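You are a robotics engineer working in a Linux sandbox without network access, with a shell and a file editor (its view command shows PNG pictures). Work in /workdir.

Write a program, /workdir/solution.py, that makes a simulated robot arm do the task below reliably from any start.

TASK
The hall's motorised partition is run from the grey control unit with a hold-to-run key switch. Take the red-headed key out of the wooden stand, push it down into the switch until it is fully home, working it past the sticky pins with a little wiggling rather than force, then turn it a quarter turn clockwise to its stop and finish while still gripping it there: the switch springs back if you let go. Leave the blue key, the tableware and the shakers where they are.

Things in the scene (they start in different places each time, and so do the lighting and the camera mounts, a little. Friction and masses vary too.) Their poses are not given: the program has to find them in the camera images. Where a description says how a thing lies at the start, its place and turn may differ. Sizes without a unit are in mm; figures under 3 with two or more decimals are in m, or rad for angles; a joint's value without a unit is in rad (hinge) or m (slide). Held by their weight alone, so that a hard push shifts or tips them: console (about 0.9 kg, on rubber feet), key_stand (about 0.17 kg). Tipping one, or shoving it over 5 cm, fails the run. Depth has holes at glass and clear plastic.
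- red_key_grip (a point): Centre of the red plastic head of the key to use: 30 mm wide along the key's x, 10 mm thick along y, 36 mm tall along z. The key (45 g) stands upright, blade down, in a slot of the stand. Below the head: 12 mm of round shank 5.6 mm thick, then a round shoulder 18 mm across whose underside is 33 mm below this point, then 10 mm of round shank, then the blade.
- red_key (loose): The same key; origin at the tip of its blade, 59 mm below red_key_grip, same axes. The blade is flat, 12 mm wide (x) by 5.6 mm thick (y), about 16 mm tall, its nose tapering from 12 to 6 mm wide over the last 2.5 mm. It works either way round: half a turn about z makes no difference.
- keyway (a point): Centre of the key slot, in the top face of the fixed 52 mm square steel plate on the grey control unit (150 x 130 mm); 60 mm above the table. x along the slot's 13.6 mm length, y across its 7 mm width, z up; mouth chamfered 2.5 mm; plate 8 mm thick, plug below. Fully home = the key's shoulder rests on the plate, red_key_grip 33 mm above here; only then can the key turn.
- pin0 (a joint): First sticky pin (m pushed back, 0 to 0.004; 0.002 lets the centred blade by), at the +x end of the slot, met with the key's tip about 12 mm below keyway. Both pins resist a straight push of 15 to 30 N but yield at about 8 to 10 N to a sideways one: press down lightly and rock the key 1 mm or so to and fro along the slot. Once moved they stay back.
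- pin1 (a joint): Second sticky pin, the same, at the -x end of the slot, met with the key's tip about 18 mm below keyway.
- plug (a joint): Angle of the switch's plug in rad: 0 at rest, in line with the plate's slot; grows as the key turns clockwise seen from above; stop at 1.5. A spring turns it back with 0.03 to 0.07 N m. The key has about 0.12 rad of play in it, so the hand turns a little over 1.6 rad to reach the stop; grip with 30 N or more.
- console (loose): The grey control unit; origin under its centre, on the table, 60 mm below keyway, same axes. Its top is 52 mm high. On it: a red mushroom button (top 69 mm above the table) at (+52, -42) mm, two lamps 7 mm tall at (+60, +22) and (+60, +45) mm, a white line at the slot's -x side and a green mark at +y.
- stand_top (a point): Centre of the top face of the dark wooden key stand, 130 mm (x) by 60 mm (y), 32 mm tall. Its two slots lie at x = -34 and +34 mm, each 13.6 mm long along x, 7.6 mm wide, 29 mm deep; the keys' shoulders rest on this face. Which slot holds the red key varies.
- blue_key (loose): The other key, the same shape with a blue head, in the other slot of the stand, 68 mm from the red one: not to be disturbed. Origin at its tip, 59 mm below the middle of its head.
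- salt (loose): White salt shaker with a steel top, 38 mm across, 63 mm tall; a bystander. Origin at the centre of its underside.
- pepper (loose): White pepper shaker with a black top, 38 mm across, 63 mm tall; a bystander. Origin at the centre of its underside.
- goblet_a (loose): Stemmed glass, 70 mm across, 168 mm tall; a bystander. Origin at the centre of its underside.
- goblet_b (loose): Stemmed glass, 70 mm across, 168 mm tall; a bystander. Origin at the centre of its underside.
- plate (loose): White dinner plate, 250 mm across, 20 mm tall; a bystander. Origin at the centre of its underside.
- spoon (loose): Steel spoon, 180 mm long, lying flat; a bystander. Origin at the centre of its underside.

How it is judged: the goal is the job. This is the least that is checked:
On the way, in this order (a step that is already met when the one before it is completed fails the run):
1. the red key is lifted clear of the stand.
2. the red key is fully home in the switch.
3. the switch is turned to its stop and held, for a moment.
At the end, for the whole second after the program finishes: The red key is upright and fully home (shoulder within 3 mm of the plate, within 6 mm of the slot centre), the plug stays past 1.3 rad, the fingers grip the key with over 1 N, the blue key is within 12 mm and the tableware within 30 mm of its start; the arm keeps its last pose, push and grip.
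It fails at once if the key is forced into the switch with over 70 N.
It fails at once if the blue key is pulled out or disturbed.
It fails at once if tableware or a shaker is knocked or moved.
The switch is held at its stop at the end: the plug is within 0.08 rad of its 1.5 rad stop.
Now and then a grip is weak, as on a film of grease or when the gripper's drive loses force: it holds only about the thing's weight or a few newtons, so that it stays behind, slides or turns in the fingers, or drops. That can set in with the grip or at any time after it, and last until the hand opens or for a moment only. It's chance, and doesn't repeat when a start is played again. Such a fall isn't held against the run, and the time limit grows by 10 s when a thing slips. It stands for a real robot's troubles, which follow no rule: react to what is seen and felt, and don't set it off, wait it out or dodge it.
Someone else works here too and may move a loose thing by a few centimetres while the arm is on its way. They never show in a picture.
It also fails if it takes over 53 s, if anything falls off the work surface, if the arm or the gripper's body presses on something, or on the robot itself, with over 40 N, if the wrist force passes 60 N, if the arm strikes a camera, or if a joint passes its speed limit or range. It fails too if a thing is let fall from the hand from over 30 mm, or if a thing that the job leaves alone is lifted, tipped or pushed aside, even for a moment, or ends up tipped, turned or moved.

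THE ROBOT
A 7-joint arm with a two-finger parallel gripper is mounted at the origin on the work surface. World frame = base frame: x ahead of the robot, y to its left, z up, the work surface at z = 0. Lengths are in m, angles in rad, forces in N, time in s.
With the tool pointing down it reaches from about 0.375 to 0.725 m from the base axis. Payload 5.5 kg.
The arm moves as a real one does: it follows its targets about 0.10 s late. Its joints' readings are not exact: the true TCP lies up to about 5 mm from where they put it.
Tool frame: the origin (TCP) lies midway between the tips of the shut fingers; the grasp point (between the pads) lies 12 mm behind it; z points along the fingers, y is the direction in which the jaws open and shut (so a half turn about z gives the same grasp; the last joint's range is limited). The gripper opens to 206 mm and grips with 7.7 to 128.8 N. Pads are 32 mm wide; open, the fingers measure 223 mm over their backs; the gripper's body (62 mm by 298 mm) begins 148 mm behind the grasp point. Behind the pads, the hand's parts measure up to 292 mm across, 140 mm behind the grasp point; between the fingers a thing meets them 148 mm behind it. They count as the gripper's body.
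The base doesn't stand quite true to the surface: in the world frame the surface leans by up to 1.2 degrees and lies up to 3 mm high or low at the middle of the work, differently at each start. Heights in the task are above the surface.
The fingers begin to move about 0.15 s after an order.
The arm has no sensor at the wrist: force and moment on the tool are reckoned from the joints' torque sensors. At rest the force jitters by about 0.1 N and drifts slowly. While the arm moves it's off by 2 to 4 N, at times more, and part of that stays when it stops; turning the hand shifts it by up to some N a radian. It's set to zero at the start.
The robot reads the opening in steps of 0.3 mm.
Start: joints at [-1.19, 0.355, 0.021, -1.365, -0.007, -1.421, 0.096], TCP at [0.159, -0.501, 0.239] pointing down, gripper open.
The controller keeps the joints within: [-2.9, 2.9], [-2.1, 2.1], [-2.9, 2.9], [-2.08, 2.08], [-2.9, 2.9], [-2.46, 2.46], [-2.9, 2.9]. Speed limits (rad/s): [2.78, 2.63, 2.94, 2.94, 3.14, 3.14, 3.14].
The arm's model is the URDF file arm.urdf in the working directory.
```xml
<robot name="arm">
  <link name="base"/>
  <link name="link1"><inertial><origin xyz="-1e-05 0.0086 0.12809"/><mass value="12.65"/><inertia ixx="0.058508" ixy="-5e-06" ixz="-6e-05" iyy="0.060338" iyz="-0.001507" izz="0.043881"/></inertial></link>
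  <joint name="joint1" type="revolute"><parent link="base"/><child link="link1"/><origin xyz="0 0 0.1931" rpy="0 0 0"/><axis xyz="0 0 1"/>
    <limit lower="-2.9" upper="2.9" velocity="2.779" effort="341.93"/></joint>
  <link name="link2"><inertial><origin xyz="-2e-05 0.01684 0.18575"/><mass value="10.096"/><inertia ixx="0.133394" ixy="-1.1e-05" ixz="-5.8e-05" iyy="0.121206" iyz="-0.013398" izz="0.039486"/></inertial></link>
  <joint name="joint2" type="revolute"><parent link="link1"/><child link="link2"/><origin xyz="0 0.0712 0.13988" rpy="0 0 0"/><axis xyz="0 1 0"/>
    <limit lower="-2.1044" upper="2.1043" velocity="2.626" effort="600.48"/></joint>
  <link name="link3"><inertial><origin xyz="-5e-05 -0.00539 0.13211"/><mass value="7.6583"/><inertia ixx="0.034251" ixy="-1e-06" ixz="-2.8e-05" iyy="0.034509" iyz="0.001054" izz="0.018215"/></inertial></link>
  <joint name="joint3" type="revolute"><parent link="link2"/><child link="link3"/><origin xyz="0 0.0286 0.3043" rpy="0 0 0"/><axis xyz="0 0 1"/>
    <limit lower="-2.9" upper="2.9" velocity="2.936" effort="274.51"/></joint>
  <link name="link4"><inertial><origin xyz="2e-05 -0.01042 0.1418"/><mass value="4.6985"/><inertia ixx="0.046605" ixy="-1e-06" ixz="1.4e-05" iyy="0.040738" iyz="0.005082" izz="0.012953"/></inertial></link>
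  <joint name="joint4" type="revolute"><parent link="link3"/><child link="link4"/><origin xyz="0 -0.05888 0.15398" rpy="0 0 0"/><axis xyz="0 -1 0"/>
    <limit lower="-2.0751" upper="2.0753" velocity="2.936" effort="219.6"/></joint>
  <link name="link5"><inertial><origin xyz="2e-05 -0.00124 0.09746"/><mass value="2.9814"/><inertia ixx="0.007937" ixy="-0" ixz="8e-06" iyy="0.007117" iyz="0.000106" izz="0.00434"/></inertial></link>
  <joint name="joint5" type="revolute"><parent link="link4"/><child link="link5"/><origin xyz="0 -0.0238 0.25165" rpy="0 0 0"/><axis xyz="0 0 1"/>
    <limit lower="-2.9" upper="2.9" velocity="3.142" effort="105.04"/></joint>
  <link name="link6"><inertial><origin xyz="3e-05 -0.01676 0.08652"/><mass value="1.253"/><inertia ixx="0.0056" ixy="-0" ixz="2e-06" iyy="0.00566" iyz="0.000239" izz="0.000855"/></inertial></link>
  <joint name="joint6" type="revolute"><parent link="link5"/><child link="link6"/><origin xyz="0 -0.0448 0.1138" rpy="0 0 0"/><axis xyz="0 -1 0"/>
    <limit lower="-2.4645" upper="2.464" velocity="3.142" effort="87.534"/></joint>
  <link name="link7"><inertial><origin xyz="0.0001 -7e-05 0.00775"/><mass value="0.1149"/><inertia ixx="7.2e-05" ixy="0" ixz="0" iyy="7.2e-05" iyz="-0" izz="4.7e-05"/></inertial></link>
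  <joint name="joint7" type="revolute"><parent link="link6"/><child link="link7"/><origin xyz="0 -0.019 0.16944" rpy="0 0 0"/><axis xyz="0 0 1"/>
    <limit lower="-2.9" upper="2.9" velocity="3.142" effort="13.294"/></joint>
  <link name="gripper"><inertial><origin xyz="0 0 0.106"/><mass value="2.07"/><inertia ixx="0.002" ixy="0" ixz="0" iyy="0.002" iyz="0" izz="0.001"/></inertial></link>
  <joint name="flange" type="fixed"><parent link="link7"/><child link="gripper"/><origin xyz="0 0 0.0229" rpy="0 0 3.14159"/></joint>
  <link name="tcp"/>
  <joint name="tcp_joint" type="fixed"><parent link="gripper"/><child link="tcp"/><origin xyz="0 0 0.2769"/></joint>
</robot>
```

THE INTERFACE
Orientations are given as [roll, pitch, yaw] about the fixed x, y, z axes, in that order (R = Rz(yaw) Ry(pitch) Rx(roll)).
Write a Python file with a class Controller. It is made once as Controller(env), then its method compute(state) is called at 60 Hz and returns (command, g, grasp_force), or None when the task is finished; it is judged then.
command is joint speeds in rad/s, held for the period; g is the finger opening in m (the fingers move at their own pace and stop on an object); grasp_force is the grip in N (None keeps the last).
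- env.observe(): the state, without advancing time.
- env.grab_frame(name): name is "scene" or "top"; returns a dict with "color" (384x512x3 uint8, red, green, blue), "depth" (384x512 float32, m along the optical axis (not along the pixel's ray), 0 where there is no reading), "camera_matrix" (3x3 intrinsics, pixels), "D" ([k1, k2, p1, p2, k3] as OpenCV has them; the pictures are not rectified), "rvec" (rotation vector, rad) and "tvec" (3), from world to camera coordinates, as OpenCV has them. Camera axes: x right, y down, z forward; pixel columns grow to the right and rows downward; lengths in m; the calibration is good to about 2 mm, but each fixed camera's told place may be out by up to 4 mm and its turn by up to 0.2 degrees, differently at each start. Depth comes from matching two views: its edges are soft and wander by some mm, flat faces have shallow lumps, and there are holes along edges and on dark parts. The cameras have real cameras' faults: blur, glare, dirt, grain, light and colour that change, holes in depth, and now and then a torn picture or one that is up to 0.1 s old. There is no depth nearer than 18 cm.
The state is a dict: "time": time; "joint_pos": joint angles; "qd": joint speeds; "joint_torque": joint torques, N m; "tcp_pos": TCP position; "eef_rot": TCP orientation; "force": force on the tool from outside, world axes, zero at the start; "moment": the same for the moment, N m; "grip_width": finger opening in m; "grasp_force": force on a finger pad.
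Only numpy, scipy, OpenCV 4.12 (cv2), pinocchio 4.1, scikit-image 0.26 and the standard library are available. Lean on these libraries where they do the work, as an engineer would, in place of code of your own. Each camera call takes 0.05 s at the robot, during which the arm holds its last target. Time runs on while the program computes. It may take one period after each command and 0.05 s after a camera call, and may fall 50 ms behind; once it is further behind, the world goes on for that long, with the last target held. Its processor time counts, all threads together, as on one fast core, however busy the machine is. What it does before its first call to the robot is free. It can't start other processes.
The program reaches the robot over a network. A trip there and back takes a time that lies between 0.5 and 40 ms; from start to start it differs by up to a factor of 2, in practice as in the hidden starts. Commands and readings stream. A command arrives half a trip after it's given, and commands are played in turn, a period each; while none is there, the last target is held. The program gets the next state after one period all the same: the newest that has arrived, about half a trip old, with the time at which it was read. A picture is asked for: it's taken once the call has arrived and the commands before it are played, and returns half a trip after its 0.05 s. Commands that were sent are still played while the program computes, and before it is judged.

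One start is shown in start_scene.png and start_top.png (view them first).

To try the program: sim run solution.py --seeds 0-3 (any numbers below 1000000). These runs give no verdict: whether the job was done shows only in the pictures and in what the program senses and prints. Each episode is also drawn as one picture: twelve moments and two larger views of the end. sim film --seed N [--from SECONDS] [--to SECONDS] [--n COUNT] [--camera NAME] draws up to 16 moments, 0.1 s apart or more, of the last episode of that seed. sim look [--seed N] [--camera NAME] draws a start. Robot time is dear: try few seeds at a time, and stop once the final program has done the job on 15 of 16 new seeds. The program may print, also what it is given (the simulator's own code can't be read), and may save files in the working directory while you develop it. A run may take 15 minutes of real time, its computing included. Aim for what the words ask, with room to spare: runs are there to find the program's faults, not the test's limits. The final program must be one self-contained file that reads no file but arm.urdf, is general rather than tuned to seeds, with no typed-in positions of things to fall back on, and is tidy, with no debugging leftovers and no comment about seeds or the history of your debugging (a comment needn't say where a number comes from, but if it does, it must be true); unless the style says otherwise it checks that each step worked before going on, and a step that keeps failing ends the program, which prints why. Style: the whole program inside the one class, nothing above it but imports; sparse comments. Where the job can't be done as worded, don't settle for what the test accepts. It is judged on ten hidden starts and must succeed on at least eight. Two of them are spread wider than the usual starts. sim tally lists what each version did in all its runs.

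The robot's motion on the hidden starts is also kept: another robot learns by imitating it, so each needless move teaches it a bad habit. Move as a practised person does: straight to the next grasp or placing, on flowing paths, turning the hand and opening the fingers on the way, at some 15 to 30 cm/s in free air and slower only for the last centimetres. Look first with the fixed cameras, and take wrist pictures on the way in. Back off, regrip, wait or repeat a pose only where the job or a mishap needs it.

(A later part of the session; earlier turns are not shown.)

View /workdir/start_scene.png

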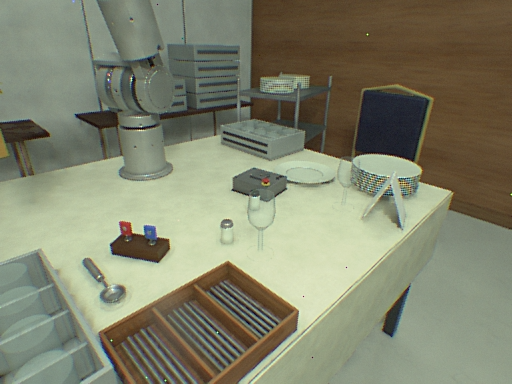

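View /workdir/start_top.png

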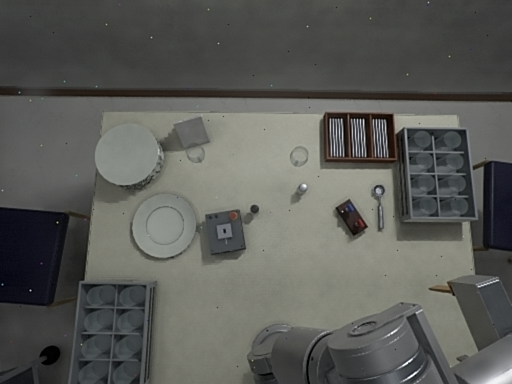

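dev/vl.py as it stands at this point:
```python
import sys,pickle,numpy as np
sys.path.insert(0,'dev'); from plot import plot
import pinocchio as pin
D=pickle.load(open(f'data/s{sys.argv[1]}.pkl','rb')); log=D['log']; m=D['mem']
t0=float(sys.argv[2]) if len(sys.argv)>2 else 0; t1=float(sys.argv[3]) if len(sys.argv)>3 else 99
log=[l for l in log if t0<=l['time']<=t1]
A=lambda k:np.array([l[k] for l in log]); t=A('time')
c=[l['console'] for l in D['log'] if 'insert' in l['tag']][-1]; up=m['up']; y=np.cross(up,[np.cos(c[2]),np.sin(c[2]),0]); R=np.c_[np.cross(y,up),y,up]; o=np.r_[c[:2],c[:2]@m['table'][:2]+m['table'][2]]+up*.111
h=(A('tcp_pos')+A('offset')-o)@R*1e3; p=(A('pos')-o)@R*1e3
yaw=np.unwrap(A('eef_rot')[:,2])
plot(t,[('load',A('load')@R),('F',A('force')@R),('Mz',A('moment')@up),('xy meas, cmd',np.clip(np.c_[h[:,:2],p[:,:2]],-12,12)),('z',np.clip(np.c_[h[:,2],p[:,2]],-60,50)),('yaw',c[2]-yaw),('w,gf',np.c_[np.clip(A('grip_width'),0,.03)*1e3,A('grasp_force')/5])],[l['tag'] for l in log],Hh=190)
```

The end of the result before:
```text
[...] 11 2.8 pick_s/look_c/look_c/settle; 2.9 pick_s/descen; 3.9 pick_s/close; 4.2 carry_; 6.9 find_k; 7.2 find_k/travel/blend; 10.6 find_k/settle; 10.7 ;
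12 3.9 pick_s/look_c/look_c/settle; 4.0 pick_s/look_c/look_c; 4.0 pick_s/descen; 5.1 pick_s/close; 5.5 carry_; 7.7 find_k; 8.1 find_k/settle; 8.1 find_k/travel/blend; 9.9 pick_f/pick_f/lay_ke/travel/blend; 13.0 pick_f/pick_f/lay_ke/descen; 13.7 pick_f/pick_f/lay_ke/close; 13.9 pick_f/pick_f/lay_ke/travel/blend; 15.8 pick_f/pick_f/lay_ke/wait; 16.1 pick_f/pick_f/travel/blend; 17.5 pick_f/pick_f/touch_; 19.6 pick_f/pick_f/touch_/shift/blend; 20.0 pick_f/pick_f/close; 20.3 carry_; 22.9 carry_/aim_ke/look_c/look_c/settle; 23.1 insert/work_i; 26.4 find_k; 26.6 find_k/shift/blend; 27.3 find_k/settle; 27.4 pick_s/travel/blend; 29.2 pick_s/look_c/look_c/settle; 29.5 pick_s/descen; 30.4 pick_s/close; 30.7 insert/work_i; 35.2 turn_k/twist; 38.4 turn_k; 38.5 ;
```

```bash
cd /workdir; sim film --seed 11 --from 19 --to 34.8 --n 16; python dev/vl.py 12 22 32; cp pics/p.png pics/p12.png; python dev/sum.py 9 10 12; ls -t pics | head -3
```

View /workdir/pics/p12.png

```text
picture: /workdir/pics/part_1_11.png
9 lift dev [0.6 0.8] in xy [  1.3   0.3 -28.9] kih [ 0.3  0.  50.5] end [  0.2   0.5 -28.7] Fmax [ 7.3  5.6 18.7] T ins 7.2 tot 17.1 moved con [ 1.2  0.6 -0.3] stand [ 0.3 -0.2 -0.2] turn 1.663 Fturn [ 5.9  3.2 36.4] [ 1.4 -0.9 11.7] gf min 0
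10 lift dev [1.9 0.7] in xy [  1.9  -0.  -30.1] kih [-0.2  0.  50.4] end [  0.   -1.  -30.3] Fmax [ 6.8  4.  18.1] T ins 7.3 tot 18.8 moved con [ 1.1 -0.6 -0.1] stand [ 1.9 -1.4  1.9] turn 1.674 Fturn [ 9.9  7.5 37.1] [-1.1  2.9 27. ] gf min 0
12 lift dev [1.5 0.7] in xy [  0.8  -0.1 -29. ] kih [ 0.   0.  50.2] end [  0.3   0.3 -29.2] Fmax [ 5.1 12.3 18.6] T ins 12.2 tot 38.5 moved con [ 0.7 -2.  -0.4] stand [ 0.  -2.1  1.8] turn 1.658 Fturn [ 8.7  4.9 34. ] [ 1.6  1.4 25.4] gf min 0
p12.png
p.png
part_1_11.png
```

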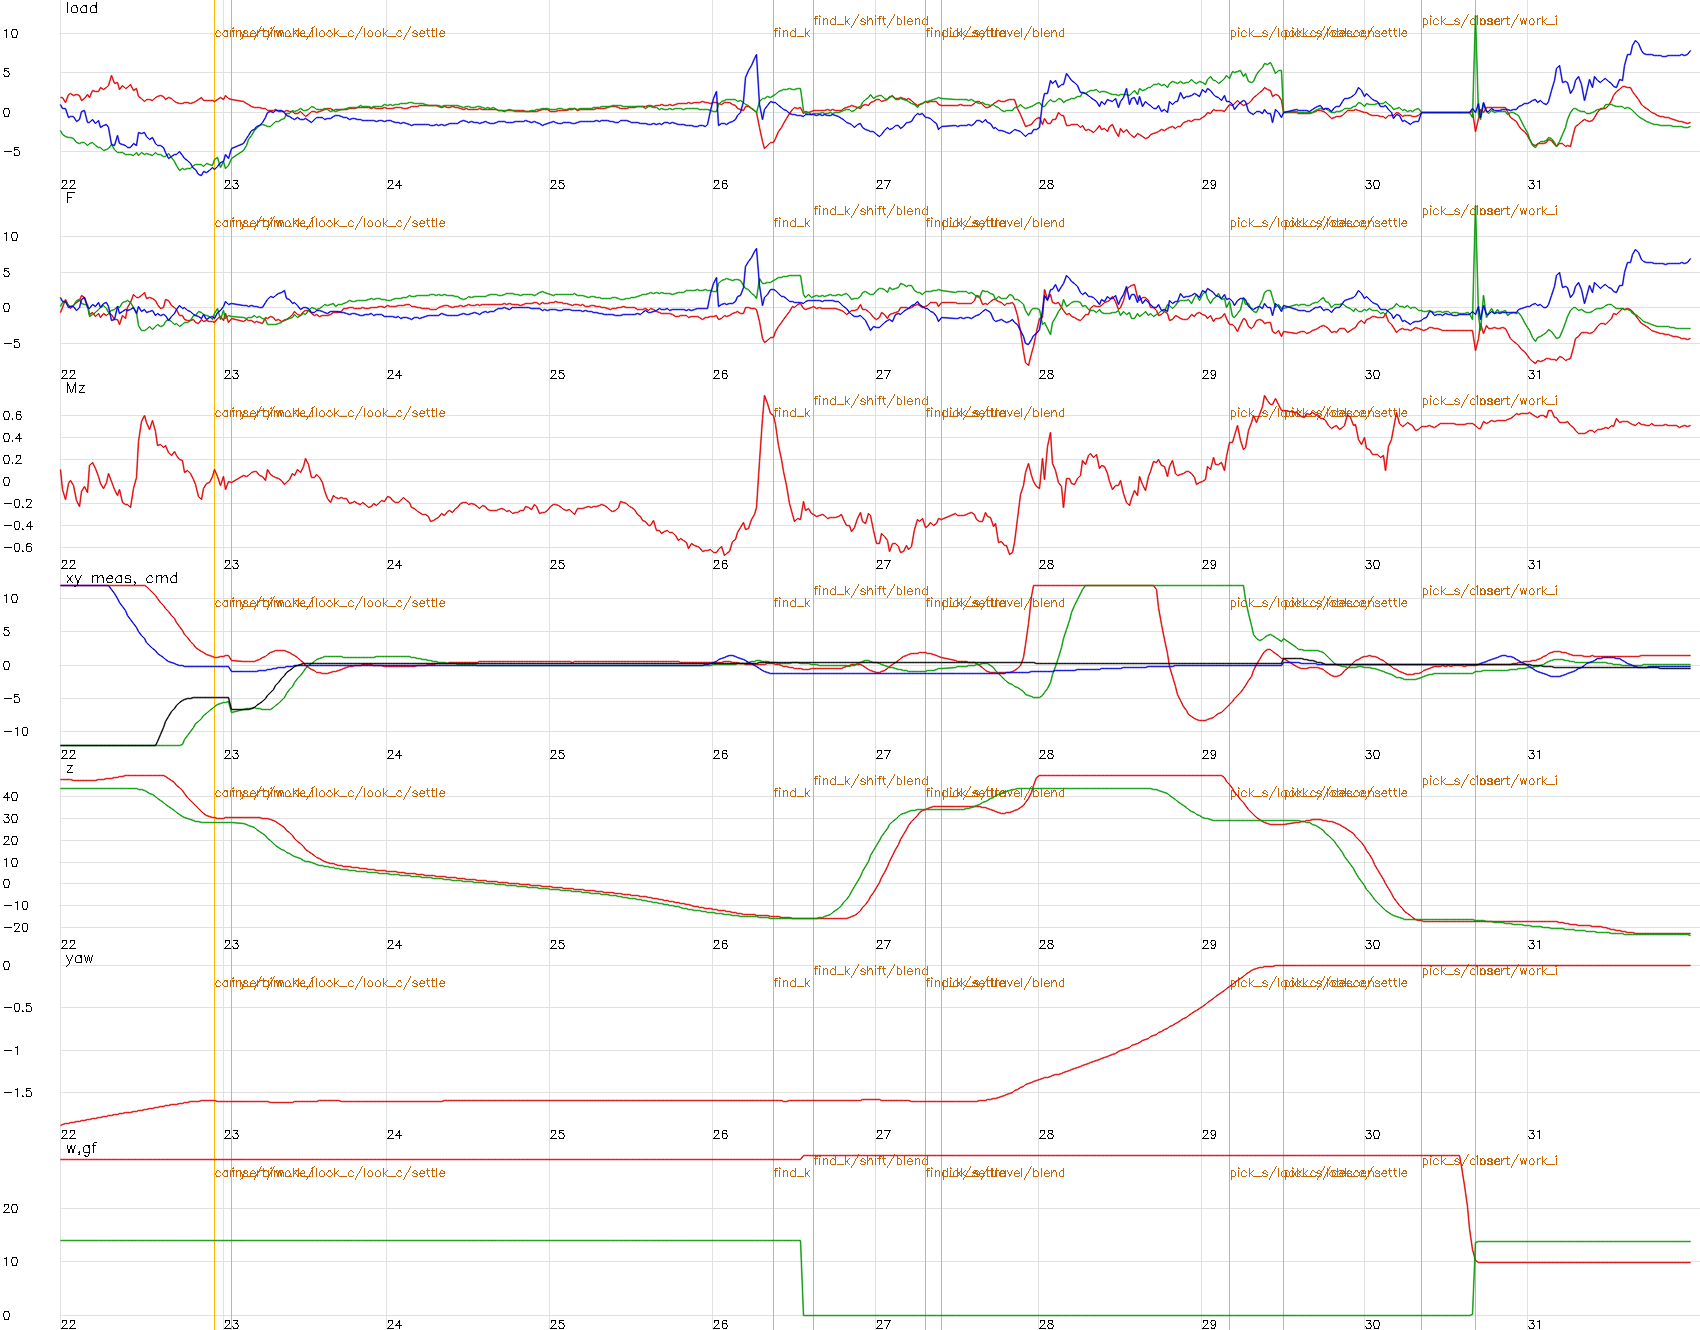

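View /workdir/pics/part_1_11.png

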